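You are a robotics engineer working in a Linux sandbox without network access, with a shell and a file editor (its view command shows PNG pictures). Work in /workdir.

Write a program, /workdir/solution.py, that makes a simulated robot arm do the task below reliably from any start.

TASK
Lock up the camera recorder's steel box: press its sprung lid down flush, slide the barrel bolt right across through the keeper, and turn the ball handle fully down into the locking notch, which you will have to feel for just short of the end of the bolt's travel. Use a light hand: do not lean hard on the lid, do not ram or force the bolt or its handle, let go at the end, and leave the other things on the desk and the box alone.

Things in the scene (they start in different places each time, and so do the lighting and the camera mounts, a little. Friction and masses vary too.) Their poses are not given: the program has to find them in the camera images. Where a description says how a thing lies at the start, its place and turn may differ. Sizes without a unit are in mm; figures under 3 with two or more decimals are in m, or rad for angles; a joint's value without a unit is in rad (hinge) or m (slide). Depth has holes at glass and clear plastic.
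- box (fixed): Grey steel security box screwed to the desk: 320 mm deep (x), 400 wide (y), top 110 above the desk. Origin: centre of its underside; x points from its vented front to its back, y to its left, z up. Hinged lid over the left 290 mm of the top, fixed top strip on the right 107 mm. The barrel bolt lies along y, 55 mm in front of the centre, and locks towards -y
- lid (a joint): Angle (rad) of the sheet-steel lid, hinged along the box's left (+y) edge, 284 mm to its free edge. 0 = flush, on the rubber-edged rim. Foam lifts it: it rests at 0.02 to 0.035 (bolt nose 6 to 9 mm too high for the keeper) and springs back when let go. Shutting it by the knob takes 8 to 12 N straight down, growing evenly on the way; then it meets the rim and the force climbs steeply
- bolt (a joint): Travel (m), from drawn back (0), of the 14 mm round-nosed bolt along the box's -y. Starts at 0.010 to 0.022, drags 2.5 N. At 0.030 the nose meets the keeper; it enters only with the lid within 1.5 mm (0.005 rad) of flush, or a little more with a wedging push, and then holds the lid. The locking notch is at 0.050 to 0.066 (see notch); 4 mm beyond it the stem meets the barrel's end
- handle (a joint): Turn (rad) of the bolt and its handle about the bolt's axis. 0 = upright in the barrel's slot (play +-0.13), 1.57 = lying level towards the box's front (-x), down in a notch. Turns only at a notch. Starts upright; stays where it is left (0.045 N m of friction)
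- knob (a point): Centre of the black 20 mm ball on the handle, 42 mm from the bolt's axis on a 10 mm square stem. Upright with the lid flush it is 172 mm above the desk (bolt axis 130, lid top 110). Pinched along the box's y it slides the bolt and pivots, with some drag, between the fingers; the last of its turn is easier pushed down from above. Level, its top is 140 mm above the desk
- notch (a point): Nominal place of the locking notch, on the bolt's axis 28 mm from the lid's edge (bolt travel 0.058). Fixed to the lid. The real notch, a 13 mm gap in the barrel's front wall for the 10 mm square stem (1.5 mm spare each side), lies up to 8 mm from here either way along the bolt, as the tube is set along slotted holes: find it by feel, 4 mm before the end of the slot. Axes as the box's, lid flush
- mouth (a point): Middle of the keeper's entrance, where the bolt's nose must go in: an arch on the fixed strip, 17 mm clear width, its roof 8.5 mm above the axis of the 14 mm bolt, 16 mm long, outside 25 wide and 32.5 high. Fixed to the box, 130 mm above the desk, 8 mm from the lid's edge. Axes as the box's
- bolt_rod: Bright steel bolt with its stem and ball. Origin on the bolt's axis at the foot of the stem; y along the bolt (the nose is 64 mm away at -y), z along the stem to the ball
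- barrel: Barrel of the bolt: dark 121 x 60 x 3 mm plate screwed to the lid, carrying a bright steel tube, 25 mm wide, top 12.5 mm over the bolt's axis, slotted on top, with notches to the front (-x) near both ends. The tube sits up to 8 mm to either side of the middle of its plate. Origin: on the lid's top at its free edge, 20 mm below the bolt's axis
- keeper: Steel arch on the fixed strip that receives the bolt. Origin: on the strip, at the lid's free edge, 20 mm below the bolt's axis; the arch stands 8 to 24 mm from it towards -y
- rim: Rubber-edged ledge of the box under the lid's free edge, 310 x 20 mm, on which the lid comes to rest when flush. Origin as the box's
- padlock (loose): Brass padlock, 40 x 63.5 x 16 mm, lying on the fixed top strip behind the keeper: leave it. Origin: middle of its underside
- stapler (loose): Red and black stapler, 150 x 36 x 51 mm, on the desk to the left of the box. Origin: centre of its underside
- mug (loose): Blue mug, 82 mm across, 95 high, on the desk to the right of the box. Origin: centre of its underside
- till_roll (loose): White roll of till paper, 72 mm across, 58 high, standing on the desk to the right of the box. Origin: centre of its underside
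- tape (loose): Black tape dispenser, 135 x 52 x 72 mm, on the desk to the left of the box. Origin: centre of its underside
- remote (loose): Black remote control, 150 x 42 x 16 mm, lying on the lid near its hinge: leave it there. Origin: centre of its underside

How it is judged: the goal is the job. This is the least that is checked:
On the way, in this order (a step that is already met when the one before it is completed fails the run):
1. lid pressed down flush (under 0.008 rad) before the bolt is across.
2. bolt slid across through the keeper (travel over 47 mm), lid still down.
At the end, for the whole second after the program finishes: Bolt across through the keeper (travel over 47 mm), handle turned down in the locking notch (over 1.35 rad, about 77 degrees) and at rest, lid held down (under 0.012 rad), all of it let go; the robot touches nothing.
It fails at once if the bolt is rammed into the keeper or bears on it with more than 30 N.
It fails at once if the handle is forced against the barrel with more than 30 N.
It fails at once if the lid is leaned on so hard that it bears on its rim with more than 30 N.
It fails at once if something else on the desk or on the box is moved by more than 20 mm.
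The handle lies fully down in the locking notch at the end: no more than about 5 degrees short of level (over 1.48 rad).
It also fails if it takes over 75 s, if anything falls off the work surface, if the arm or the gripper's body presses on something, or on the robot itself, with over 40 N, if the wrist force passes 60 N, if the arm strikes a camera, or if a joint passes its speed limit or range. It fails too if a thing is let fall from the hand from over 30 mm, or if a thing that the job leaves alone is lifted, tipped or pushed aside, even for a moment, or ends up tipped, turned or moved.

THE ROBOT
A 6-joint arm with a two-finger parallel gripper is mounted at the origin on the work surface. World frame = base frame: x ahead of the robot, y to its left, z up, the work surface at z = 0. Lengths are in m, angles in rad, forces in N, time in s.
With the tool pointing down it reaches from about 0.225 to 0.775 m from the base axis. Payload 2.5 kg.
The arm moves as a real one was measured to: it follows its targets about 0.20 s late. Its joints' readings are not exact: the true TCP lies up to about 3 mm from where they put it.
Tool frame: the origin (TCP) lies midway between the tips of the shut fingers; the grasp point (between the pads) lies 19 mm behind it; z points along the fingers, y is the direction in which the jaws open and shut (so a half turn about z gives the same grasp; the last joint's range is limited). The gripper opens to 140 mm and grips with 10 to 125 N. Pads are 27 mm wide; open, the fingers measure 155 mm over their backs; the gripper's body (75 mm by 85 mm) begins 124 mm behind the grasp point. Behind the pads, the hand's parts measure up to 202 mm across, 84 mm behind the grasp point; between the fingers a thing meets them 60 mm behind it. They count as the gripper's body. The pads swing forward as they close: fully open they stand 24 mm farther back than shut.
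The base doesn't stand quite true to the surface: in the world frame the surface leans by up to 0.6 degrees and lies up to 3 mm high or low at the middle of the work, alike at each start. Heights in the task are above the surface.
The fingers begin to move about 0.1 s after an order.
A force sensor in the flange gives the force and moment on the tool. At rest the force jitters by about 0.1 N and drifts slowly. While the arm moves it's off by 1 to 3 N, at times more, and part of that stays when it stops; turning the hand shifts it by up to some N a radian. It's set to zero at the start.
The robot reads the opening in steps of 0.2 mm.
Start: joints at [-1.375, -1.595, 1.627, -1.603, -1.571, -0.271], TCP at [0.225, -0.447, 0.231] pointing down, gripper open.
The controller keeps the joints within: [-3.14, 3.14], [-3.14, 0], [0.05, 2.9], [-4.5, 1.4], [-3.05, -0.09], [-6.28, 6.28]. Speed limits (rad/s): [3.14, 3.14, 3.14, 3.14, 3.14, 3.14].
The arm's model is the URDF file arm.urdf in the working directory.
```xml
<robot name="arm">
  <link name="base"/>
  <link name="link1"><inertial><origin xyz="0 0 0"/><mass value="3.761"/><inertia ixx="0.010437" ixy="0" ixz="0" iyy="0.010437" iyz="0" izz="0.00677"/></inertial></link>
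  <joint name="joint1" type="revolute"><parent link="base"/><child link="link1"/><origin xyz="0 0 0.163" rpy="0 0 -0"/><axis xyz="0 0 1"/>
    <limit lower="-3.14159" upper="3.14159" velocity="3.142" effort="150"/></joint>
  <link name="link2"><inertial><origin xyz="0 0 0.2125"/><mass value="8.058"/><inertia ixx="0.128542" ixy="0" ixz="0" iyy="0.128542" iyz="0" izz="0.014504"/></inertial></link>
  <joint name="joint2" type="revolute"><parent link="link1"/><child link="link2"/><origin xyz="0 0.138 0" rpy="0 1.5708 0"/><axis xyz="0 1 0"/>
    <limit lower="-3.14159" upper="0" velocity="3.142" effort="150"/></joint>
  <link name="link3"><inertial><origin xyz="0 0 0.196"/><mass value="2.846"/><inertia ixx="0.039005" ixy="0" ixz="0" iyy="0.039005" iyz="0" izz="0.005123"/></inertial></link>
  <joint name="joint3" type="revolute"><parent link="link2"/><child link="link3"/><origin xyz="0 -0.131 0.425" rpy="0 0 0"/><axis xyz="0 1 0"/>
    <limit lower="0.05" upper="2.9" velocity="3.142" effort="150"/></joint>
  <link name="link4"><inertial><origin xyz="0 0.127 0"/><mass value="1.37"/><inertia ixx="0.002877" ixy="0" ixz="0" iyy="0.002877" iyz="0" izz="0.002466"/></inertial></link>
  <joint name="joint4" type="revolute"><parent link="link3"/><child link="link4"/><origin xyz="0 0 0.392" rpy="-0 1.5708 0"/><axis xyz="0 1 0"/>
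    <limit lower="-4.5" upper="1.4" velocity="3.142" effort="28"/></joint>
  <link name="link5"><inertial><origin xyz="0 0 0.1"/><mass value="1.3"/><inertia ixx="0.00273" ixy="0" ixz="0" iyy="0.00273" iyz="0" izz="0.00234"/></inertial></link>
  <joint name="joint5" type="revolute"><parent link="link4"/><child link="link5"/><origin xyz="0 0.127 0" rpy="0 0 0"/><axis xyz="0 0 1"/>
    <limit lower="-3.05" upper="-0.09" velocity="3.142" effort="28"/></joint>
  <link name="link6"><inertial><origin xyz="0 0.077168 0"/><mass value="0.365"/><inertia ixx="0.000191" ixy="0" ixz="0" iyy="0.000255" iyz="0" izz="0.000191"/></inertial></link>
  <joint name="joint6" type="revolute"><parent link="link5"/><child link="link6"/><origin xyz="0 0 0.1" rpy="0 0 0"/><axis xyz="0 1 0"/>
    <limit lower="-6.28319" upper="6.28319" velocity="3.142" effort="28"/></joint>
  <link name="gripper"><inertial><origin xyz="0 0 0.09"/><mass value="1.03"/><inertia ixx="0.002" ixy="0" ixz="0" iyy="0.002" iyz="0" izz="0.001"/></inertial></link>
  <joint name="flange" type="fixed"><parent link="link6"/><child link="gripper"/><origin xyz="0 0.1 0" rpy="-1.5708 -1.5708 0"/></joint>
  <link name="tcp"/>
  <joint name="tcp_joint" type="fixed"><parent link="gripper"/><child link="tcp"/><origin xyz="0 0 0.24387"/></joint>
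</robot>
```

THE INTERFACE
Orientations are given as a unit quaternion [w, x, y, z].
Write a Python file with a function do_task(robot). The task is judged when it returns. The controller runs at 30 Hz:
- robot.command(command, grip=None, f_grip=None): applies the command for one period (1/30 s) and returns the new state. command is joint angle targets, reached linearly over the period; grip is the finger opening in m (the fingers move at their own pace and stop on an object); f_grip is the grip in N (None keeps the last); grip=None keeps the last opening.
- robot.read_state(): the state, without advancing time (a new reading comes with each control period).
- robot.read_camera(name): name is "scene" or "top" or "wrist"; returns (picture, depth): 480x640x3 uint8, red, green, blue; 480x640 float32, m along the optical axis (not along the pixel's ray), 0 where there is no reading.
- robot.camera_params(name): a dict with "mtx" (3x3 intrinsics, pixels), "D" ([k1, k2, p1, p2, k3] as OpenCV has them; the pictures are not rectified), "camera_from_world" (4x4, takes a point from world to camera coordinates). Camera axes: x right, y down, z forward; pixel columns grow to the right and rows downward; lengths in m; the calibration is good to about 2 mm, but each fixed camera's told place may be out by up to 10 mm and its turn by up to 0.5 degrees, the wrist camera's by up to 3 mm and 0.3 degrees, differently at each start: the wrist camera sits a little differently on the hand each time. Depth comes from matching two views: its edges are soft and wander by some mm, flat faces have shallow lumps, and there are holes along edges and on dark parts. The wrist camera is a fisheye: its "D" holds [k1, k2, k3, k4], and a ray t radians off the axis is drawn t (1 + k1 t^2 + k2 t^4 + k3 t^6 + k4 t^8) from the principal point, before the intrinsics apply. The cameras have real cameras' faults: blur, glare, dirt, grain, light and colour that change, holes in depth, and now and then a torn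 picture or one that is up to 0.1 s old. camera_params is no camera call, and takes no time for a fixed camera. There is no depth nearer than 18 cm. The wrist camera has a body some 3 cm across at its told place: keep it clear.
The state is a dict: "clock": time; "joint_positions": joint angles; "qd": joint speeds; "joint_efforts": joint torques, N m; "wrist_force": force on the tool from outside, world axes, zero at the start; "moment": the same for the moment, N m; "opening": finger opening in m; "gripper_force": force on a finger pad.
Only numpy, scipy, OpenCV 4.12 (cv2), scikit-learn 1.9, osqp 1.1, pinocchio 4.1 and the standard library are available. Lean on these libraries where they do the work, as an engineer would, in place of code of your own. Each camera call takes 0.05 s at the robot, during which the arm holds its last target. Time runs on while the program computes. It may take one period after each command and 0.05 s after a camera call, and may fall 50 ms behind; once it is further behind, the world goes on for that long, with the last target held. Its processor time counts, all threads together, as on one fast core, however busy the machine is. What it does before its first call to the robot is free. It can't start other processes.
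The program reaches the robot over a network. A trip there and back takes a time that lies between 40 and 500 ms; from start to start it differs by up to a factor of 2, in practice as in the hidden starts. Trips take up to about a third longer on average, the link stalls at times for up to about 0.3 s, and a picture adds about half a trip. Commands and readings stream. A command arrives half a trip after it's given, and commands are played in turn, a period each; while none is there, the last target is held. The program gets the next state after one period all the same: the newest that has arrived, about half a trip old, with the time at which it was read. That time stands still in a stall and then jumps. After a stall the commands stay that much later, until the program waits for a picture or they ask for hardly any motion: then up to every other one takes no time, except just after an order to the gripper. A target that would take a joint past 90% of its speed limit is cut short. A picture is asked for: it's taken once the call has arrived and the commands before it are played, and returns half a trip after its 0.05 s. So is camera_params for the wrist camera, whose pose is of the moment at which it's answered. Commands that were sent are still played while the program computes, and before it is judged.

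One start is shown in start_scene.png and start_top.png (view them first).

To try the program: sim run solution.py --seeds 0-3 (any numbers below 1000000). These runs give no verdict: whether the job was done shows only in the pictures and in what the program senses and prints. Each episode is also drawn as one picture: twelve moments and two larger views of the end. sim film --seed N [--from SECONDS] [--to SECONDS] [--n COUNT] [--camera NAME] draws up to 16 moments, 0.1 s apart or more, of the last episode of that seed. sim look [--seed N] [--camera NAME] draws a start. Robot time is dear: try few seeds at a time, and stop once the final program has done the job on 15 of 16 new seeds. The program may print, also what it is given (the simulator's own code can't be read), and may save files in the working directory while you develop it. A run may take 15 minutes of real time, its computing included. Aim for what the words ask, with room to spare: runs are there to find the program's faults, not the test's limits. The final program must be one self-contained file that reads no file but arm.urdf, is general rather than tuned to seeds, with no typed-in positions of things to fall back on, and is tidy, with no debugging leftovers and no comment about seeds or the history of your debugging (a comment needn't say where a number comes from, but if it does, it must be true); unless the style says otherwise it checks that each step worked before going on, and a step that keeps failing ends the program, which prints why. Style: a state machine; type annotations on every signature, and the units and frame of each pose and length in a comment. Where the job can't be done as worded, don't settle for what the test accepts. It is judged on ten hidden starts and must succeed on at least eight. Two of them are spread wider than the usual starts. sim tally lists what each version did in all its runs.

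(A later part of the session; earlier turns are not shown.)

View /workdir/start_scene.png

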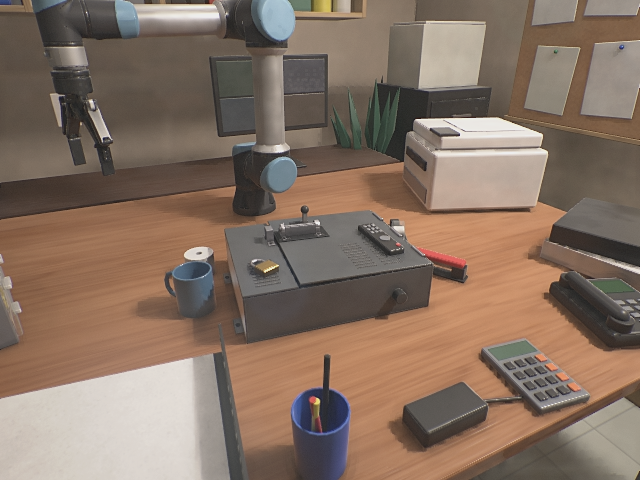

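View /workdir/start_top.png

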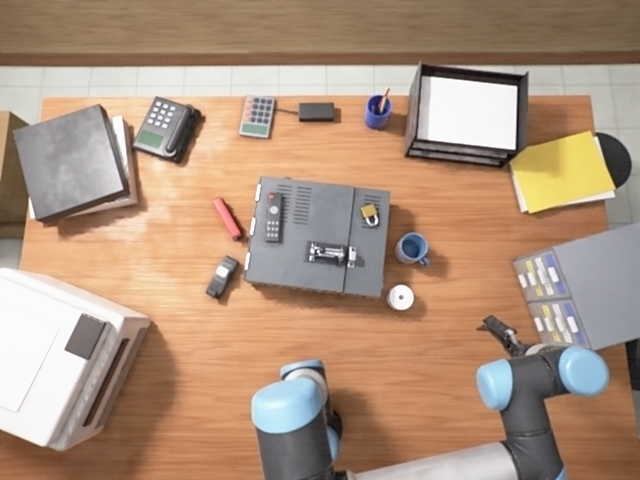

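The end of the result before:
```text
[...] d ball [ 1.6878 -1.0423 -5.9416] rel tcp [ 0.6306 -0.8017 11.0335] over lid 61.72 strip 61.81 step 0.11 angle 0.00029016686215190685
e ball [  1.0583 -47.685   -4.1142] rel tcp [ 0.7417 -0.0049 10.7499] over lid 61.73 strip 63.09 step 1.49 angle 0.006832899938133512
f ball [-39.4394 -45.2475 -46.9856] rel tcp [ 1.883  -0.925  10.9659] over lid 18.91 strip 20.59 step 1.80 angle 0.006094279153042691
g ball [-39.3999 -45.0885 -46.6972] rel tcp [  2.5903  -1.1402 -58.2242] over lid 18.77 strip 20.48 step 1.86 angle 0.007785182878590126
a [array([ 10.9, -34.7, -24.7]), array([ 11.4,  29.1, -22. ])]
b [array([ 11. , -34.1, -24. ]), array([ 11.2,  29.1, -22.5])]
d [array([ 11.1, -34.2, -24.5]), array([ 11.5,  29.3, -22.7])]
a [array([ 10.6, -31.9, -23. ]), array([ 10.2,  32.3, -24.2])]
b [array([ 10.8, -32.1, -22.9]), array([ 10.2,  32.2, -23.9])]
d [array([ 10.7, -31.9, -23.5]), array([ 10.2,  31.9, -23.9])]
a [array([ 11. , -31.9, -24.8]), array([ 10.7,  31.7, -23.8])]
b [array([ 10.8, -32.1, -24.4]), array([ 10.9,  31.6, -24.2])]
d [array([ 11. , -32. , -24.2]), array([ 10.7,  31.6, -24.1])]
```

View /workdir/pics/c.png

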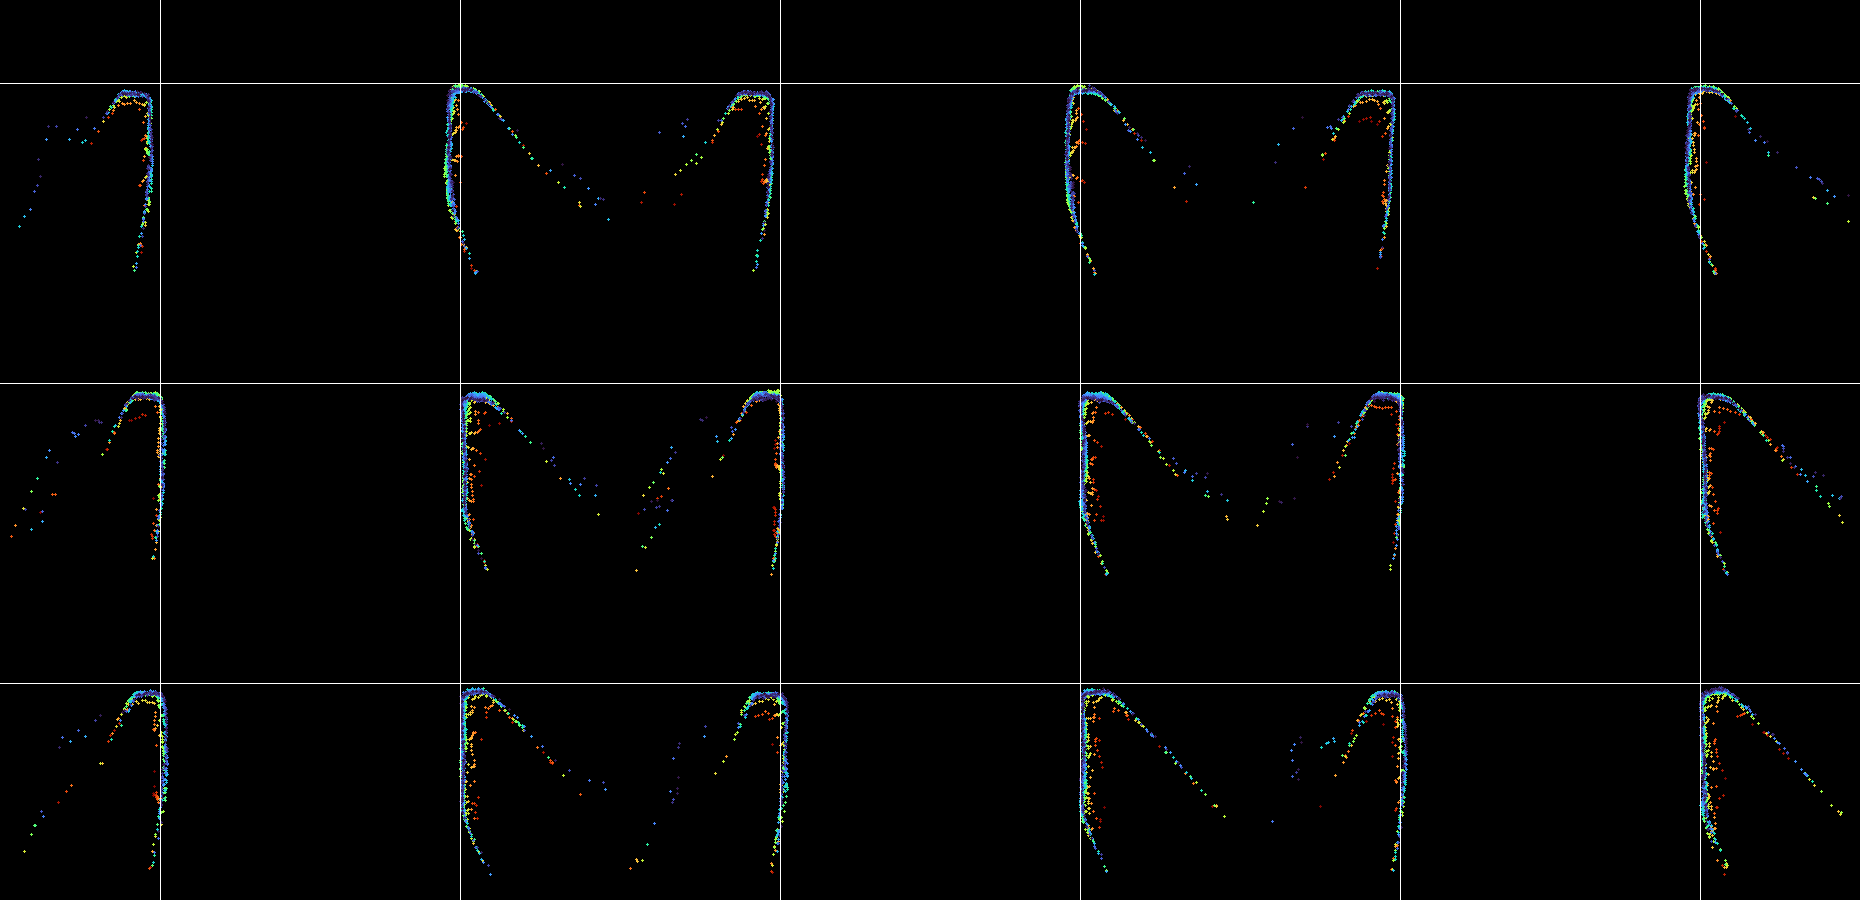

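```bash
cd /workdir; cat > solution.py <<'E'
"""Lock the recorder box: press the lid flush, shoot the bolt, turn its handle down.

The top camera finds the box and the wrist camera measures the lid and the handle.
The ball is pinched along the bolt; the rim and the end of the slot are found by
feel. A last picture, taken after letting go, confirms the result.

Units are m, rad, N and s. Frames:
  world  the robot's base frame
  box    origin under the box's centre, x to its back, y to its left, z up
  tool   origin at the TCP, z along the fingers, y along the jaws' travel
"""
from __future__ import annotations

from collections import Counter
from dataclasses import dataclass
from enum import Enum, auto
from typing import Any, Callable

import cv2
import numpy as np
import pinocchio as pin
from scipy.optimize import least_squares
from scipy.spatial.transform import Rotation

Array = np.ndarray
X, Y, Z = np.eye(3)

# The box and its bolt: lengths in m, box frame, lid flush.
BOX_HALF = np.array([0.160, 0.200])  # half depth (x), half width (y)
BOX_TOP = 0.110
HINGE_Y = 0.194
LID_EDGE_Y = -0.090
BOLT_X = -0.055
BOLT_RISE = 0.020  # bolt's axis over the lid's top
STEM_Y = -0.004  # stem, with the bolt drawn back
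STEM_HALF = 0.005
HANDLE_LENGTH = 0.042  # bolt's axis to the ball's centre
BALL_RADIUS = 0.010
KEEPER_Y = -0.106  # middle of the arch
KEEPER_RISE = 0.0325  # top of the arch over the strip

# Travel of the bolt, m from drawn back.
TRAVEL_ACROSS = 0.047  # through the keeper
TRAVEL_CLEAR = 0.050  # across, yet short of any end of the slot
TRAVEL_END = (0.051, 0.074)  # where the end of the slot can be felt, with margin
NOTCH_BACKOFFS = (0.004, 0.005, 0.003)  # end of the slot to the notch, in the order tried

# Angles of the handle (from upright) and of the lid (from flush), rad.
HANDLE_FREE = 0.07  # well within the play in the slot
HANDLE_ENTERED = 0.25  # only possible in a notch
HANDLE_NEARLY = 1.50  # from here on, the notch's floor is felt for
HANDLE_GOAL = 1.585  # level, plus the arm's give
HANDLE_DOWN = 1.53  # least that is accepted from the picture
LID_HELD = 0.011  # most that is accepted from the picture

# The hand: lengths in m, forces in N.
LOOK_OFFSET = np.array([-0.020, 0.0, 0.065])  # TCP from the ball for a picture, box axes
HOVER = 0.022  # TCP over the ball's centre before going down
PINCH_DEPTH = 0.010  # ball's centre behind the fingertips
OPEN_LOOK = 0.060
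OPEN_PINCH = 0.034
GRIP_PRESS = 32.0
GRIP_TURN = 18.0  # lower, for less drag as the ball pivots
FINGER_GIVE = 0.065e-3  # m/N along the jaws, not seen by the joints
RIM_LOAD = 4.0  # push beyond the foam's that keeps the lid on its rim

# Control.
PERIOD = 1 / 30  # s
YIELD_GAIN = 0.05e-3  # m/N by which the target yields in one loop delay
STALL_TICKS = 3  # periods with no new reading, after which a stroke waits
BITE = 0.0006  # m that a stroke needs to take up friction
KINK_SPAN = 0.0005  # m over which a steep rise in force is looked for
MAX_TRIES = 3  # of each step
DEADLINE = 69.0  # s, leaves time to let go


class Step(Enum):
    FIND_BOX = auto()
    SURVEY = auto()
    PINCH = auto()
    PRESS_LID = auto()
    SLIDE_BOLT = auto()
    UNLOAD_LID = auto()
    FEEL_END = auto()
    ENTER_NOTCH = auto()
    TURN_DOWN = auto()
    LET_GO = auto()
    DONE = auto()


class StepFailed(Exception):
    """A step's check failed; `resume` is where to try again (None: the same step)."""

    def __init__(self, why: str, resume: Step | None = None) -> None:
        super().__init__(why)
        self.resume = resume


class OutOfTime(Exception):
    """Too little time is left to go on."""


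# ------------------------------------------------------------------ perception


@dataclass(frozen=True)
class Frame:
    """A pose in the world frame."""

    rotation: Array  # columns: the frame's axes
    origin: Array  # m

    def local(self, points: Array) -> Array:
        """Points (m) from the world frame to this one."""
        return (points - self.origin) @ self.rotation

    def world(self, points: Array) -> Array:
        """Points (m) from this frame to the world's."""
        return points @ self.rotation.T + self.origin

    def moved(self, shift: Array, turn: Array) -> Frame:
        """Shifted (m) and turned (rotation vector, rad), both along its own axes."""
        return Frame(self.rotation @ pin.exp3(turn), self.world(shift))

    @property
    def yaw(self) -> float:
        """Heading of the x axis in the world frame, rad."""
        return float(np.arctan2(self.rotation[1, 0], self.rotation[0, 0]))


@dataclass(frozen=True)
class View:
    """One depth picture, in the world frame."""

    eye: Array  # the camera's place, m
    rays: Array  # H x W x 3, scaled to unit depth
    depth: Array  # H x W, m, 0 in holes

    def points(self, frame: Frame) -> Array:
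        """H x W x 3 points (m) in `frame`, NaN in holes."""
        depth = np.where(self.depth > 0, self.depth, np.nan)
        return frame.local(self.eye) + (self.rays @ frame.rotation) * depth[..., None]

    def on_level(self, frame: Frame, mask: Array, height: float) -> Array:
        """Where the masked pixels' rays cross z = `height`; m, in `frame`."""
        eye, rays = frame.local(self.eye), self.rays[mask] @ frame.rotation
        return eye + rays * ((height - eye[2]) / rays[:, 2:])


@dataclass(frozen=True)
class Lock:
    """The lock as the wrist camera sees it."""

    box: Frame
    lid: float  # rad from flush
    travel: float  # m from drawn back
    handle: float  # rad from upright
    ball: Array  # the ball's centre, m, box frame


def take_view(robot: Any, name: str) -> View:
    """Take a depth picture; the arm must be at rest."""
    _, depth = robot.read_camera(name)
    params = robot.camera_params(name)
    rows, cols = np.indices(depth.shape)
    pixels = np.dstack([cols, rows]).reshape(-1, 1, 2).astype(float)
    undistort = cv2.fisheye.undistortPoints if name == "wrist" else cv2.undistortPoints
    flat = undistort(pixels, np.asarray(params["mtx"]), np.asarray(params["D"]))
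    rays = np.dstack([flat.reshape(*depth.shape, 2), np.ones(depth.shape)])
    pose = np.linalg.inv(params["camera_from_world"])  # camera in the world frame, m
    return View(pose[:3, 3], rays @ pose[:3, :3].T, depth)


def within(points: Array, centre: Any, half: Any) -> Array:
    """Mask of the points within `half` of `centre` on each axis (m, one frame)."""
    return np.all(np.abs(points - np.asarray(centre)) < np.asarray(half), axis=-1)


def find_box(view: View) -> Frame:
    """Rough pose of the box: the best match of its top in a map of the desk."""
    cell, size, side = 0.005, 280, 121  # m per cell; cells across the map and the template
    corner = np.array([-0.1, -0.7])  # of the map, m, world frame
    points = view.points(Frame(np.eye(3), np.zeros(3)))
    desk = points[within(points, (0.5, 0, 0), (0.3, 0.5, 0.03)), 2]  # heights, m
    if len(desk) < 1000:
        raise StepFailed("the top camera does not see the desk")
    desk_z = float(np.median(desk))
    middle = (*(corner + size * cell / 2), desk_z + BOX_TOP + 0.01)
    tops = points[within(points, middle, (size * cell / 2, size * cell / 2, 0.03))]
    plan = np.zeros((size, size), np.float32)
    plan[tuple(((tops[:, :2] - corner) / cell).astype(int).T)] = 1

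    grid = (np.dstack(np.indices((side, side))) - side // 2) * cell  # m from the centre
    best, box = 0.0, None
    for yaw in np.radians(np.arange(-88, 90, 2)):  # the front faces the robot's side
        rotation = pin.exp3(yaw * Z)
        outside = np.max(np.abs(grid @ rotation[:2, :2]) - BOX_HALF, axis=-1)  # m
        top, ring = outside < 0, (outside >= 0) & (outside < 0.03)
        template = (top / top.sum() - 0.5 * ring / ring.sum()).astype(np.float32)
        _, score, _, (col, row) = cv2.minMaxLoc(cv2.matchTemplate(plan, template, cv2.TM_CCORR))
        if score > best:
            centre = corner + (np.array([row, col]) + side / 2) * cell  # m, world frame
            best, box = score, Frame(rotation, np.append(centre, desk_z))
    if best < 0.6:
        raise StepFailed("nothing in the top picture matches the box")
    return box


def fit_plane(points: Array, what: str) -> Array:
    """(a, b, c) of z = a x + b y + c (m, the points' frame), ignoring what lies on it."""
    if len(points) < 500:
        raise StepFailed(f"the {what} is not in view")
    design = np.column_stack([points[:, :2], np.ones(len(points))])
    plane = np.array([0, 0, np.median(points[:, 2])])
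    for tolerance in (0.006, 0.003, 0.002, 0.0015):  # m
        near = np.abs(design @ plane - points[:, 2]) < tolerance
        plane = np.linalg.lstsq(design[near], points[near, 2], rcond=None)[0]
    return plane


def level_box(view: View, box: Frame) -> tuple[Frame, float]:
    """The box with its height and tilt corrected, and the lid's angle (rad)."""
    points = view.points(box)[::2, ::2]  # m, box frame
    strip = fit_plane(points[within(points, (0, -0.15, BOX_TOP), (0.14, 0.035, 0.03))], "strip")
    lid = fit_plane(points[within(points, (0, 0.05, BOX_TOP), (0.14, 0.12, 0.03))], "lid")
    angle = float((lid - strip) @ (BOLT_X, LID_EDGE_Y, 1)) / (HINGE_Y - LID_EDGE_Y)
    rise = lid[2] - angle * HINGE_Y - BOX_TOP  # m
    return box.moved(rise * Z, np.array([lid[1] + angle, -lid[0], 0])), angle


def align_to_outline(view: View, box: Frame) -> Frame:
    """The box with its place and yaw corrected by the outline of its top."""
    height = view.points(box)[..., 2] - BOX_TOP  # m over the top
    top = ((height > -0.012) & (height < 0.03)).astype(np.uint8)
    below = cv2.morphologyEx((height <= -0.012).astype(np.uint8), cv2.MORPH_OPEN, np.ones((3, 3)))
    inner = cv2.erode(cv2.morphologyEx(top, cv2.MORPH_CLOSE, np.ones((3, 3))), np.ones((3, 3)))
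    border = (top > inner) & (cv2.dilate(below, np.ones((11, 11))) > 0)
    outline = view.on_level(box, border, BOX_TOP)[:, :2]  # m, box frame

    sides = []  # front, right, back, left: (offsets from nominal, levers of the yaw), m
    for axis, sign in ((0, -1), (1, -1), (0, 1), (1, 1)):
        offset, along = outline[:, axis] - sign * BOX_HALF[axis], outline[:, 1 - axis]
        mine = (np.abs(offset) < 0.03) & (np.abs(along) < BOX_HALF[1 - axis] - 0.035)
        if mine.sum() >= 40:
            sides.append((offset[mine], along[mine] * (1 if axis else -1)))
        elif sign < 0:
            raise StepFailed("the box's front and right edges are not in view")

    def misfit(guess: Array) -> Array:
        """Distances (m) from the sides, given the yaw (rad) and each side's offset (m)."""
        return np.concatenate([offset - shift - guess[0] * lever
                               for (offset, lever), shift in zip(sides, guess[1:])])

    start = [0.0] + [np.median(offset) for offset, _ in sides]
    fit = least_squares(misfit, start, loss="cauchy", f_scale=0.001).x
    return box.moved(np.array([fit[1], fit[2], 0]), fit[0] * Z)


def align_to_keeper(view: View, box: Frame) -> Frame:
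    """The box, shifted so that the keeper's flat top is where it belongs."""
    points = view.points(box)
    nominal = np.array([BOLT_X, KEEPER_Y, BOX_TOP + KEEPER_RISE])  # m, box frame
    top = within(points, nominal, (0.02, 0.012, 0.002))
    if top.sum() < 80:
        raise StepFailed("the keeper is not in view")
    extent = np.percentile(view.on_level(box, top, nominal[2]), (10, 90), axis=0)
    return box.moved(extent.mean(axis=0) - nominal, np.zeros(3))


def stem_axis(angle: Any) -> Array:
    """Direction from the bolt's axis to the ball at `angle` (rad), box axes."""
    return np.multiply.outer(np.cos(angle), Z) - np.multiply.outer(np.sin(angle), X)


def handle_distance(points: Array, angle: float, travel: Any) -> Array:
    """Distance (m) to the ball and stem; points in m from the drawn-back stem's foot."""
    along = points @ stem_axis(angle)
    across = points @ stem_axis(angle + np.pi / 2)
    aside = np.add.outer(travel, points[:, 1])
    ball = np.sqrt((along - HANDLE_LENGTH) ** 2 + across ** 2 + aside ** 2) - BALL_RADIUS
    stem = np.maximum(np.maximum(np.abs(across), np.abs(aside)) - STEM_HALF, along - HANDLE_LENGTH)
    return np.minimum(ball, stem)


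def fit_handle(points: Array) -> tuple[float, float] | None:
    """The handle's angle (rad) and travel (m); points in m from the drawn-back stem's foot."""
    radius = np.hypot(points[..., 0], points[..., 2])
    swept = within(points, (-0.02, -0.035, 0.028), (0.04, 0.05, 0.03))
    points = points[swept & (radius > 0.02) & (radius < 0.056)]
    angles, travels = np.arange(-0.2, 1.75, 0.04), np.arange(0, 0.075, 0.002)
    support = np.array([(np.abs(handle_distance(points, angle, travels)) < 0.0015).sum(axis=1)
                        for angle in angles])
    if support.max() < 120:
        return None
    row, col = np.unravel_index(support.argmax(), support.shape)
    points = points[np.abs(handle_distance(points, angles[row], travels[col])) < 0.003]

    def misfit(guess: Array) -> Array:
        """Distances (m) from the handle, given its angle (rad) and travel (m)."""
        return handle_distance(points, guess[0], guess[1])

    fit = least_squares(misfit, (angles[row], travels[col]), loss="cauchy", f_scale=0.0005,
                        x_scale=(1, HANDLE_LENGTH)).x
    return float(fit[0]), float(fit[1])


def fit_dark_ball(view: View, foot: Frame) -> tuple[float, float]:
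    """Angle (rad) and travel (m) of an upright handle whose ball is a hole in the depth."""
    hidden = (view.depth == 0) | (view.points(foot)[..., 2] > HANDLE_LENGTH - BALL_RADIUS)
    radius = BALL_RADIUS / (foot.local(view.eye)[2] - HANDLE_LENGTH)  # as seen, rad
    pixel = np.linalg.norm(view.rays[240, 321] - view.rays[240, 320])  # rad
    inset = cv2.distanceTransform(hidden.astype(np.uint8), cv2.DIST_L2, 5) * pixel / radius
    spots = view.on_level(foot, hidden, HANDLE_LENGTH)  # m from the stem's foot
    score = inset[hidden] * within(spots, (0, -0.035, HANDLE_LENGTH), (0.007, 0.04, 1))
    if not 0.7 < score.max(initial=0) < 1.4:
        raise StepFailed("the handle is not in view")
    ball = spots[score > 0.9 * score.max()].mean(axis=0)
    return float(-ball[0] / HANDLE_LENGTH), float(-ball[1])


def measure_lock(view: View, box: Frame) -> Lock:
    """Measure the lock in a wrist picture, given a rough pose of the box."""
    box, _ = level_box(view, box)
    box = align_to_keeper(view, align_to_outline(view, box))
    box, lid = level_box(view, box)
    hinge = box.moved(np.array([0, HINGE_Y, BOX_TOP]), -lid * X)
    foot = hinge.moved(np.array([BOLT_X, STEM_Y - HINGE_Y, BOLT_RISE]), np.zeros(3))
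    angle, travel = fit_handle(view.points(foot)) or fit_dark_ball(view, foot)
    ball = foot.world(HANDLE_LENGTH * stem_axis(angle) - travel * Y)  # m, world frame
    return Lock(box, lid, travel, angle, box.local(ball))


def camera_slip(view: View, tool: Frame, opening: float) -> Array:
    """By how much the wrist camera misplaces things along the jaws; m, world frame.

    The open pads straddle the tool's axis, so any offset seen is the camera's.
    """
    points = view.points(tool)  # m, tool frame
    pads = [points[within(points, (0, side * opening / 2, -0.022), (0.008, 0.008, 0.014)), 1]
            for side in (-1, 1)]
    if min(map(len, pads)) < 30:
        return np.zeros(3)  # the pinch then centres the ball by sliding the bolt a little
    return tool.rotation[:, 1] * (np.median(pads[0]) + np.median(pads[1])) / 2


# ---------------------------------------------------------------------- motion


@dataclass(frozen=True)
class Guard:
    """How carefully a stroke is made."""

    overrun: float  # m that the hand may go on before a contact is known: sets the speed
    limit: float  # N of resistance that end the stroke
    kink: float = np.inf  # N of rise within KINK_SPAN that end the stroke


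FREE = Guard(overrun=0.0020, limit=16.0)
RIM = Guard(overrun=0.0004, limit=18.0, kink=3.5)
KEEPER = Guard(overrun=0.0022, limit=9.0)
SLOT_END = Guard(overrun=0.0010, limit=10.0, kink=3.0)
# The barrel's wall is near the axis and takes about 3.5 times the force on the ball.
NOTCH = Guard(overrun=0.0005, limit=8.0, kink=2.0)
SWING = Guard(overrun=0.0045, limit=10.0)

# Distance along a stroke (m) -> its heading and the direction in which it yields (world axes).
Course = Callable[[float], tuple[Array, Array]]


class Arm:
    """Moves the TCP, pointing down, and keeps the latest readings."""

    def __init__(self, robot: Any) -> None:
        self.model = pin.buildModelFromUrdf("arm.urdf")
        self.data = self.model.createData()
        self.tcp_id = self.model.getFrameId("tcp")
        self.robot = robot
        self.state = robot.read_state()
        self.joints = np.array(self.state["joint_positions"])  # last command, rad
        self.tool = self.forward(self.joints)  # as measured
        self.target = self.tool.origin.copy()  # commanded TCP, m, world frame
        self.yaw = self.tool.yaw  # commanded heading of the tool's x, rad, world frame
        self.zero = np.zeros(3)  # the force sensor's reading with the hand free, N
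        self.delays: list[float] = []  # s from a command to its showing in the readings
        self.stale = 0  # periods since the last new reading
        self.deadline = DEADLINE  # s

    @property
    def force(self) -> Array:
        """Force on the hand, N, world axes."""
        return np.asarray(self.state["wrist_force"]) - self.zero

    @property
    def delay(self) -> float:
        """Loop delay, s."""
        return float(np.clip(np.median(self.delays or [0.6]), 0.3, 1.0))

    def forward(self, joints: Array) -> Frame:
        """The tool's pose at the joint angles (rad)."""
        pin.framesForwardKinematics(self.model, self.data, joints)
        pose = self.data.oMf[self.tcp_id]
        return Frame(pose.rotation.copy(), pose.translation.copy())

    def tick(self, grip: float | None = None, f_grip: float | None = None) -> None:
        """Command the target for one period; `grip` is an opening (m), `f_grip` in N."""
        wanted = Rotation.from_euler("xz", (np.pi, self.yaw)).as_matrix()
        for _ in range(3):
            pose = self.forward(self.joints)
            error = np.append(self.target - pose.origin, pin.log3(wanted @ pose.rotation.T))
            jacobian = pin.computeFrameJacobian(self.model, self.data, self.joints, self.tcp_id,
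                                                pin.LOCAL_WORLD_ALIGNED)
            self.joints = self.joints + np.linalg.solve(jacobian, error)
        clock = self.state["clock"]
        self.state = self.robot.command(self.joints, grip=grip, f_grip=f_grip)
        self.stale = self.stale + 1 if self.state["clock"] == clock else 0
        self.tool = self.forward(np.asarray(self.state["joint_positions"]))
        if self.state["clock"] > self.deadline:
            raise OutOfTime("time ran out")

    def wait(self, seconds: float) -> Array:
        """Hold the target for `seconds` of readings; returns the mean force (N, world axes)."""
        until, forces = self.state["clock"] + seconds, []
        while self.state["clock"] < until:
            self.tick()
            forces.append(self.force)
        return np.mean(forces, axis=0)

    def settle(self) -> Array:
        """Let the arm catch up; returns the force at rest (N, world axes)."""
        self.wait(self.delay + 0.1)
        return self.wait(0.15)

    def tare(self) -> None:
        """Take the present force reading as zero."""
        self.zero = self.zero + self.wait(0.25)

    def set_grip(self, opening: float, force: float | None = None) -> None:
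        """Order an opening (m) and a grip (N), and give the fingers time to act."""
        self.tick(opening, force)
        self.wait(self.delay + 0.3)

    def move(self, point: Array, yaw: float, limit: float = np.inf) -> bool:
        """Move freely to `point` (m, world frame) and `yaw` (rad), timing the loop delay.

        Gives up, and returns False, if the force passes `limit` (N).
        """
        start, start_yaw, way = self.target, self.yaw, point - self.target
        length = float(np.linalg.norm(way))  # m
        ticks = round(max(0.7 + 2.6 * length, 1.5 * abs(yaw - start_yaw)) / PERIOD)
        lag = 0.0  # area between the commanded and the measured progress, m^2 s
        for count in range(1, ticks + round(2.0 / PERIOD)):
            phase = min(count / ticks, 1.0)
            blend = phase ** 3 * (10 - 15 * phase + 6 * phase ** 2)
            self.target, self.yaw = start + blend * way, start_yaw + blend * (yaw - start_yaw)
            self.tick()
            lag += (self.target - self.tool.origin) @ way * PERIOD
            if np.linalg.norm(self.force) > limit:
                return False
            if count >= ticks and np.linalg.norm(point - self.tool.origin) < 0.0003:
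                break
        if length > 0.02:
            self.delays.append(lag / length ** 2)
        return True

    def give_way(self, direction: Array, load: float) -> None:
        """Shift the target so that the force along `direction` (world axes) nears `load` (N)."""
        excess = self.force @ direction - load
        self.target = self.target + direction * excess * YIELD_GAIN * PERIOD / self.delay

    def stroke(self, course: Course, length: float, guard: Guard, load: float = 0.0) -> float | None:
        """Follow `course` for `length` (m), keeping `load` (N) along its yielding direction.

        Returns None at its end. If the guard ends it early, returns the
        resistance (N) that there was just before the contact.
        """
        step = guard.overrun / self.delay * PERIOD  # m per period
        sent, last = 0.0, self.tool.origin  # m commanded; TCP, m, world frame
        progress, resistance = [0.0], [float(-self.force @ course(0.0)[0])]  # m measured; N
        while sent < length:
            heading, yielding = course(sent)
            if self.stale < STALL_TICKS:
                advance = min(step, length - sent)
                self.target = self.target + advance * heading
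                sent += advance
                self.give_way(yielding, load)
            self.tick()
            progress.append(progress[-1] + (self.tool.origin - last) @ heading)
            resistance.append(float(-self.force @ heading))
            last = self.tool.origin

            now, moved = np.median(resistance[-3:]), np.array(progress)
            earlier = np.array(resistance)[(moved > BITE) & (moved < moved[-1] - KINK_SPAN)]
            before = float(np.median(earlier[-5:])) if len(earlier) else None
            if now > guard.limit or (before is not None and now - before > guard.kink):
                before = resistance[0] if before is None else before
                if -self.settle() @ heading > min(guard.limit, before + guard.kink) - 0.5:
                    return before
        return None

    def push(self, way: Array, guard: Guard, yielding: Array | None = None,
             load: float = 0.0) -> float | None:
        """A straight stroke by `way` (m, world axes); see `stroke`."""
        length = float(np.linalg.norm(way))  # m
        if length < 1e-6:
            return None

        def straight(_: float) -> tuple[Array, Array]:
            return way / length, np.zeros(3) if yielding is None else yielding

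        return self.stroke(straight, length, guard, load)


# ------------------------------------------------------------------------ task


class LockUp:
    """The state machine: each step checks its own result and names the next step."""

    def __init__(self, robot: Any) -> None:
        self.arm = Arm(robot)
        self.failures: Counter[Step] = Counter()
        self.lock: Lock  # the latest estimate
        self.slip = np.zeros(3)  # the wrist camera's error, m, world frame
        self.pinched_at = np.zeros(3)  # TCP as the ball was pinched, m, world frame
        self.holding = False  # the fingers are down around the ball
        self.turned = False  # the handle has been taken to level
        self.handle = 0.0  # commanded angle of the handle, rad
        self.press = 0.0  # push that keeps the lid on its rim, N
        self.actions: dict[Step, Callable[[], Step]] = {
            Step.FIND_BOX: self.find_box,
            Step.SURVEY: self.survey,
            Step.PINCH: self.pinch,
            Step.PRESS_LID: self.press_lid,
            Step.SLIDE_BOLT: self.slide_bolt,
            Step.UNLOAD_LID: self.unload_lid,
            Step.FEEL_END: self.feel_end,
            Step.ENTER_NOTCH: self.enter_notch,
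            Step.TURN_DOWN: self.turn_down,
            Step.LET_GO: self.let_go,
        }

    def run(self) -> None:
        """Run the steps until the box is locked or one of them keeps failing."""
        step = Step.FIND_BOX
        while step is not Step.DONE:
            try:
                step = self.actions[step]()
            except StepFailed as failure:
                self.failures[step] += 1
                self.report(f"{step.name} failed: {failure}")
                if self.failures[step] >= MAX_TRIES:
                    return self.give_up(f"{step.name} keeps failing: {failure}")
                step = failure.resume or step
            except OutOfTime as failure:
                return self.give_up(f"{failure} in {step.name}")
        self.report("the box is locked")

    def report(self, text: str) -> None:
        print(f"[{self.arm.state['clock']:5.1f} s] {text}")

    def give_up(self, why: str) -> None:
        self.report(f"giving up: {why}")
        self.arm.deadline = np.inf
        if self.holding:
            self.let_go()

    def along(self, vector: Array) -> Array:
        """A vector from the box's axes to the world's."""
        return self.lock.box.rotation @ vector

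    def travel_at(self, tcp: Array) -> float:
        """The bolt's travel (m) with the ball pinched at `tcp` (m, world frame)."""
        return float(STEM_Y - self.lock.box.local(tcp + self.slip)[1])

    def felt_travel(self, force: Array) -> float:
        """The bolt's travel (m) by the joints, less the fingers' give under `force` (N, world axes)."""
        return self.travel_at(self.arm.tool.origin) - FINGER_GIVE * float(force @ self.along(Y))

    def turn_to(self, angle: float, guard: Guard) -> bool:
        """Swing the pinched ball to `angle` (rad); False if it meets something."""
        start, sense = self.handle, np.sign(angle - self.handle)

        def arc(distance: float) -> tuple[Array, Array]:
            self.handle = start + sense * distance / HANDLE_LENGTH
            return (self.along(sense * stem_axis(self.handle + np.pi / 2)),
                    self.along(stem_axis(self.handle)))

        if self.arm.stroke(arc, abs(angle - start) * HANDLE_LENGTH, guard) is not None:
            return False
        self.handle = angle
        return True

    def retrace(self) -> None:
        """Draw the bolt back to where it was pinched, then let the lid rise gently."""
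        for axis in (self.along(Y), self.along(Z)):
            self.arm.push(axis * ((self.pinched_at - self.arm.target) @ axis), FREE)

    def find_box(self) -> Step:
        self.arm.tick(OPEN_LOOK)
        box = find_box(take_view(self.arm.robot, "top"))
        travel = 0.016  # m, the middle of its range at the start
        ball = np.array([BOLT_X, STEM_Y - travel, BOX_TOP + BOLT_RISE + HANDLE_LENGTH])  # m, box frame
        self.lock = Lock(box, lid=0.0, travel=travel, handle=0.0, ball=ball)
        return Step.SURVEY

    def survey(self) -> Step:
        """Look at the lock from above: it is either done or to be taken hold of."""
        arm, box = self.arm, self.lock.box
        vary = self.failures[Step.SURVEY] * np.array([-0.015, 0.0, 0.02])  # m, box axes
        arm.tick(OPEN_LOOK)
        arm.move(box.world(self.lock.ball + LOOK_OFFSET + vary), box.yaw)
        arm.wait(0.25)
        view = take_view(arm.robot, "wrist")
        self.lock = lock = measure_lock(view, box)
        self.slip = camera_slip(view, arm.tool, arm.state["opening"])
        self.report(f"seen: lid {lock.lid:.4f} rad, bolt {lock.travel * 1e3:.1f} mm, "
                    f"handle {lock.handle:.3f} rad")
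        if lock.handle > HANDLE_ENTERED and (lock.travel < TRAVEL_ACROSS or lock.lid > LID_HELD):
            raise StepFailed("the handle is turned, but the bolt does not hold the lid")
        if lock.handle > HANDLE_DOWN:
            return Step.DONE
        if self.turned:
            self.turned = False
            raise StepFailed("the handle is not fully down", Step.PINCH)
        return Step.PINCH

    def pinch(self) -> Step:
        arm, lock = self.arm, self.lock
        ball = lock.box.world(lock.ball) - self.slip  # m, world frame
        arm.tick(OPEN_PINCH)
        arm.move(ball + HOVER * Z, lock.box.yaw)
        arm.tare()
        self.holding = True
        if not arm.move(ball - PINCH_DEPTH * Z, lock.box.yaw, limit=10.0):
            raise StepFailed("the fingers met something on the way down", Step.LET_GO)
        arm.wait(0.2)
        arm.tare()
        in_notch = lock.handle > HANDLE_ENTERED
        arm.set_grip(0.0, GRIP_TURN if in_notch else GRIP_PRESS)
        if abs(arm.state["opening"] - 2 * BALL_RADIUS) > 0.006:
            raise StepFailed("the ball is not between the fingers", Step.LET_GO)
        self.pinched_at, self.handle = arm.target.copy(), lock.handle
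        return Step.TURN_DOWN if in_notch else Step.PRESS_LID

    def press_lid(self) -> Step:
        arm, up = self.arm, self.along(Z)
        drop = self.lock.lid * (HINGE_Y - self.lock.ball[1])  # of the ball, to flush, m
        arm.push(-up * max(drop - 0.001, 0.0), FREE)
        foam = arm.push(-up * 0.006, RIM)  # N
        sunk = (self.pinched_at - arm.tool.origin) @ up  # m
        if foam is None or sunk < drop - 0.0015:
            self.retrace()
            raise StepFailed("the lid did not come to rest on its rim", Step.LET_GO)
        self.press = foam + RIM_LOAD
        self.report(f"lid on its rim after {sunk * 1e3:.1f} mm, at {foam:.1f} N")
        return Step.SLIDE_BOLT

    def slide_bolt(self) -> Step:
        arm = self.arm
        distance = max(TRAVEL_CLEAR - self.travel_at(arm.target), 0.0)  # m
        arm.push(-self.along(Y) * distance, KEEPER, self.along(Z), self.press)
        travel = self.felt_travel(arm.settle())  # m
        if travel < TRAVEL_ACROSS:
            self.retrace()
            raise StepFailed(f"the bolt stuck at {travel * 1e3:.1f} mm", Step.LET_GO)
        return Step.UNLOAD_LID

    def unload_lid(self) -> Step:
        """Hand the lid over to the keeper, so that the handle is free to turn."""
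        arm, up = self.arm, self.along(Z)
        flush = arm.tool.origin  # TCP, m, world frame
        arm.push(up * 0.002, FREE)
        arm.wait(arm.delay)
        for _ in range(round(4.0 / PERIOD)):
            if abs(arm.force @ up) < 1.5:
                break
            arm.give_way(up, 0.0)
            arm.tick()
        if (arm.tool.origin - flush) @ up > 0.003 or abs(arm.force @ up) > 3.0:
            raise StepFailed("the keeper does not hold the lid", Step.LET_GO)
        return Step.FEEL_END

    def feel_end(self) -> Step:
        """Feel for the end of the slot, then draw the bolt back to the notch."""
        arm, back = self.arm, self.along(Y)
        arm.tick(0.0, GRIP_TURN)
        drag = arm.push(-back * (TRAVEL_END[1] - self.travel_at(arm.target)), SLOT_END)  # N
        force = arm.wait(0.15)
        end = self.felt_travel(force)  # m
        if drag is None or end < TRAVEL_END[0]:
            raise StepFailed("the end of the slot was not felt where it can be", Step.LET_GO)
        notch = end - NOTCH_BACKOFFS[self.failures[Step.ENTER_NOTCH]]  # travel, m
        wind_up = self.travel_at(arm.target) - end  # of the arm and fingers, m
        slack = wind_up * np.clip(drag / (force @ back), 0, 1)  # the same under the bolt's drag, m
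        arm.push(back * (self.travel_at(arm.target) - notch + slack), FREE)
        travel = self.felt_travel(arm.settle())  # m
        self.report(f"slot ends at {end * 1e3:.1f} mm, bolt drawn back to {travel * 1e3:.1f} mm")
        if abs(travel - notch) > 0.0008:
            raise StepFailed("the bolt did not come back to the notch")
        return Step.ENTER_NOTCH

    def enter_notch(self) -> Step:
        upright = self.handle  # rad
        if not (self.turn_to(HANDLE_FREE, FREE) and self.turn_to(HANDLE_ENTERED, NOTCH)):
            self.turn_to(upright, FREE)
            raise StepFailed("the stem met the barrel's wall", Step.FEEL_END)
        return Step.TURN_DOWN

    def turn_down(self) -> Step:
        if not self.turn_to(max(HANDLE_NEARLY, self.handle), SWING):
            raise StepFailed("the handle stuck on its way down", Step.LET_GO)
        self.turn_to(HANDLE_GOAL, NOTCH)  # meeting the notch's floor is as good; a picture checks
        self.arm.settle()
        self.turned = True
        return Step.LET_GO

    def let_go(self) -> Step:
        """Open the fingers and rise clear of the ball."""
        arm, lock = self.arm, self.lock
        ball = lock.box.local(arm.target + PINCH_DEPTH * Z)  # m, box frame
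        self.lock = Lock(lock.box, lock.lid, lock.travel, self.handle, ball)
        arm.set_grip(OPEN_PINCH)
        if arm.state["opening"] < OPEN_PINCH - 0.004:
            arm.wait(1.0)
        arm.move(arm.target + (PINCH_DEPTH + HOVER) * Z, arm.yaw)
        self.holding = False
        return Step.SURVEY


def do_task(robot: Any) -> None:
    """Lock up the box."""
    LockUp(robot).run()
E
cat > off.py <<'E'
import solution as S,pickle,glob,numpy as np,time
np.set_printoptions(precision=2,suppress=True,linewidth=160)
exec(open('lib0.py').read())
class R:
    def __init__(s,v):s.v=v
    def read_camera(s,n):return s.v[0],s.v[1]
    def camera_params(s,n):return s.v[2]
for f in sorted(glob.glob('data/p[12]*')):
    o=pickle.load(open(f,'rb'));t=time.process_time();box=S.find_box(S.take_view(R(o['top']),'top'));print(f,box.origin,np.degrees(box.yaw),time.process_time()-t)
    for k in ('abd' if 'p1' in f else 'ag'):
        t=time.process_time();v=S.take_view(R(o[k]),'wrist');T=fk(o[k][3]['joint_positions'])
        try:L=S.measure_lock(v,box)
        except S.StepFailed as e:print(k,e);continue
        print(' ',k,L.box.origin*1e3,'%.2f'%np.degrees(L.box.yaw),L.box.rotation[:,2]*1e3,'lid %.4f tr %.1f h %.3f'%(L.lid,L.travel*1e3,L.handle),L.box.world(L.ball)*1e3,S.camera_slip(v,S.Frame(T[:3,:3],T[:3,3]),o[k][3]['opening'])*1e3,'%.2f'%(time.process_time()-t))
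        P=v.points(L.box);dd=v.depth.copy();dd[np.linalg.norm(P-L.ball,axis=2)<.0125]=0
        try:L=S.measure_lock(S.View(v.eye,v.rays,dd),box);print('      dark: tr %.1f h %.3f'%(L.travel*1e3,L.handle))
        except S.StepFailed as e:print('dark',e)
E
python3 off.py
```

```text
data/p1_58314.pkl [ 0.5825  0.1975 -0.0032] 6.000000000000001 0.5638173680000003
  a [585.5164 184.4697   1.5154] 6.89 [  6.2741   7.0424 999.9555] lid 0.0229 tr 15.7 h 0.094 [530.2989 160.5112 178.7384] [-0.2107  2.0874  0.    ] 0.27
      dark: tr 15.7 h 0.066
  b [586.1422 184.2978   1.4885] 6.82 [  6.4954   6.0135 999.9608] lid 0.0234 tr 15.0 h 0.114 [530.014  160.894  178.6914] [-0.2078  2.0585  0.0001] 0.18
      dark: tr 15.4 h 0.103
  d [589.867  179.5652   1.8776] 6.69 [  2.9104  10.2828 999.9429] lid 0.0226 tr 16.2 h 0.050 [535.8526 156.152  179.0658] [ 0.2026 -2.007   0.    ] 0.21
      dark: tr 15.8 h 0.075
data/p1_58550.pkl [ 0.5825 -0.0625  0.0039] -18.0 0.3552678629999999
  a [566.4008 -64.1961   1.5195] -17.46 [  6.6361   9.0131 999.9374] lid 0.0226 tr 19.6 h -0.036 [509.8773 -67.7212 178.8178] [-0.2325 -0.7293  0.    ] 0.16
      dark: tr 19.8 h -0.046
  b [567.3486 -64.1823   1.7332] -17.43 [  6.3048   9.4944 999.9351] lid 0.0221 tr 19.2 h -0.029 [510.6333 -67.1932 178.9009] [-0.1713 -0.5372 -0.    ] 0.17
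      dark: tr 61.4 h 0.131
  d [572.3158 -64.6597   1.8396] -17.34 [  5.5844   6.6054 999.9626] lid 0.0223 tr 19.1 h -0.043 [516.043  -68.3564 178.9637] [0.1609 0.5049 0.    ] 0.16
      dark: tr 18.5 h -0.031
data/p1_58946.pkl [ 0.5875 -0.0925  0.0042] -24.000000000000004 0.30471363999999923
  a [577.6326 -91.1997   4.9793] -23.90 [  5.3843   2.6091 999.9821] lid 0.0267 tr 22.8 h 0.045 [516.4369 -90.5978 183.1301] [-0.3508 -0.7567  0.    ] 0.16
      dark: tr 22.2 h 0.035
  b [578.288  -92.1184   4.8352] -24.07 [  5.2217   3.6947 999.9795] lid 0.0260 tr 21.8 h 0.056 [517.0041 -90.113  182.7834] [-0.3941 -0.85    0.    ] 0.17
      dark: tr 49.3 h 0.103
  d [580.4324 -94.1028   4.8722] -23.99 [  7.0539  13.1182 999.8891] lid 0.0260 tr 21.5 h 0.000 [521.7534 -91.146  182.9526] [0.2832 0.6109 0.    ] 0.18
      dark: tr 21.4 h 0.010
data/p2_58946.pkl [ 0.5875 -0.0925  0.0042] -24.000000000000004 0.3353043410000005
  a [578.2812 -91.7216   4.9304] -23.98 [  5.3768   3.6927 999.9787] lid 0.0260 tr 21.9 h 0.068 [516.5255 -89.7296 182.8593] [-0.2786 -0.601  -0.    ] 0.16
      dark: tr 30.4 h 0.069
  g [577.024  -91.4675   4.5867] -24.02 [  5.7149   3.4302 999.9778] lid 0.0067 tr 63.9 h 1.603 [ 461.6095 -113.4291  135.6984] [-0.1866 -0.3899 -0.    ] 0.17
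      dark: tr 64.3 h 1.610
```

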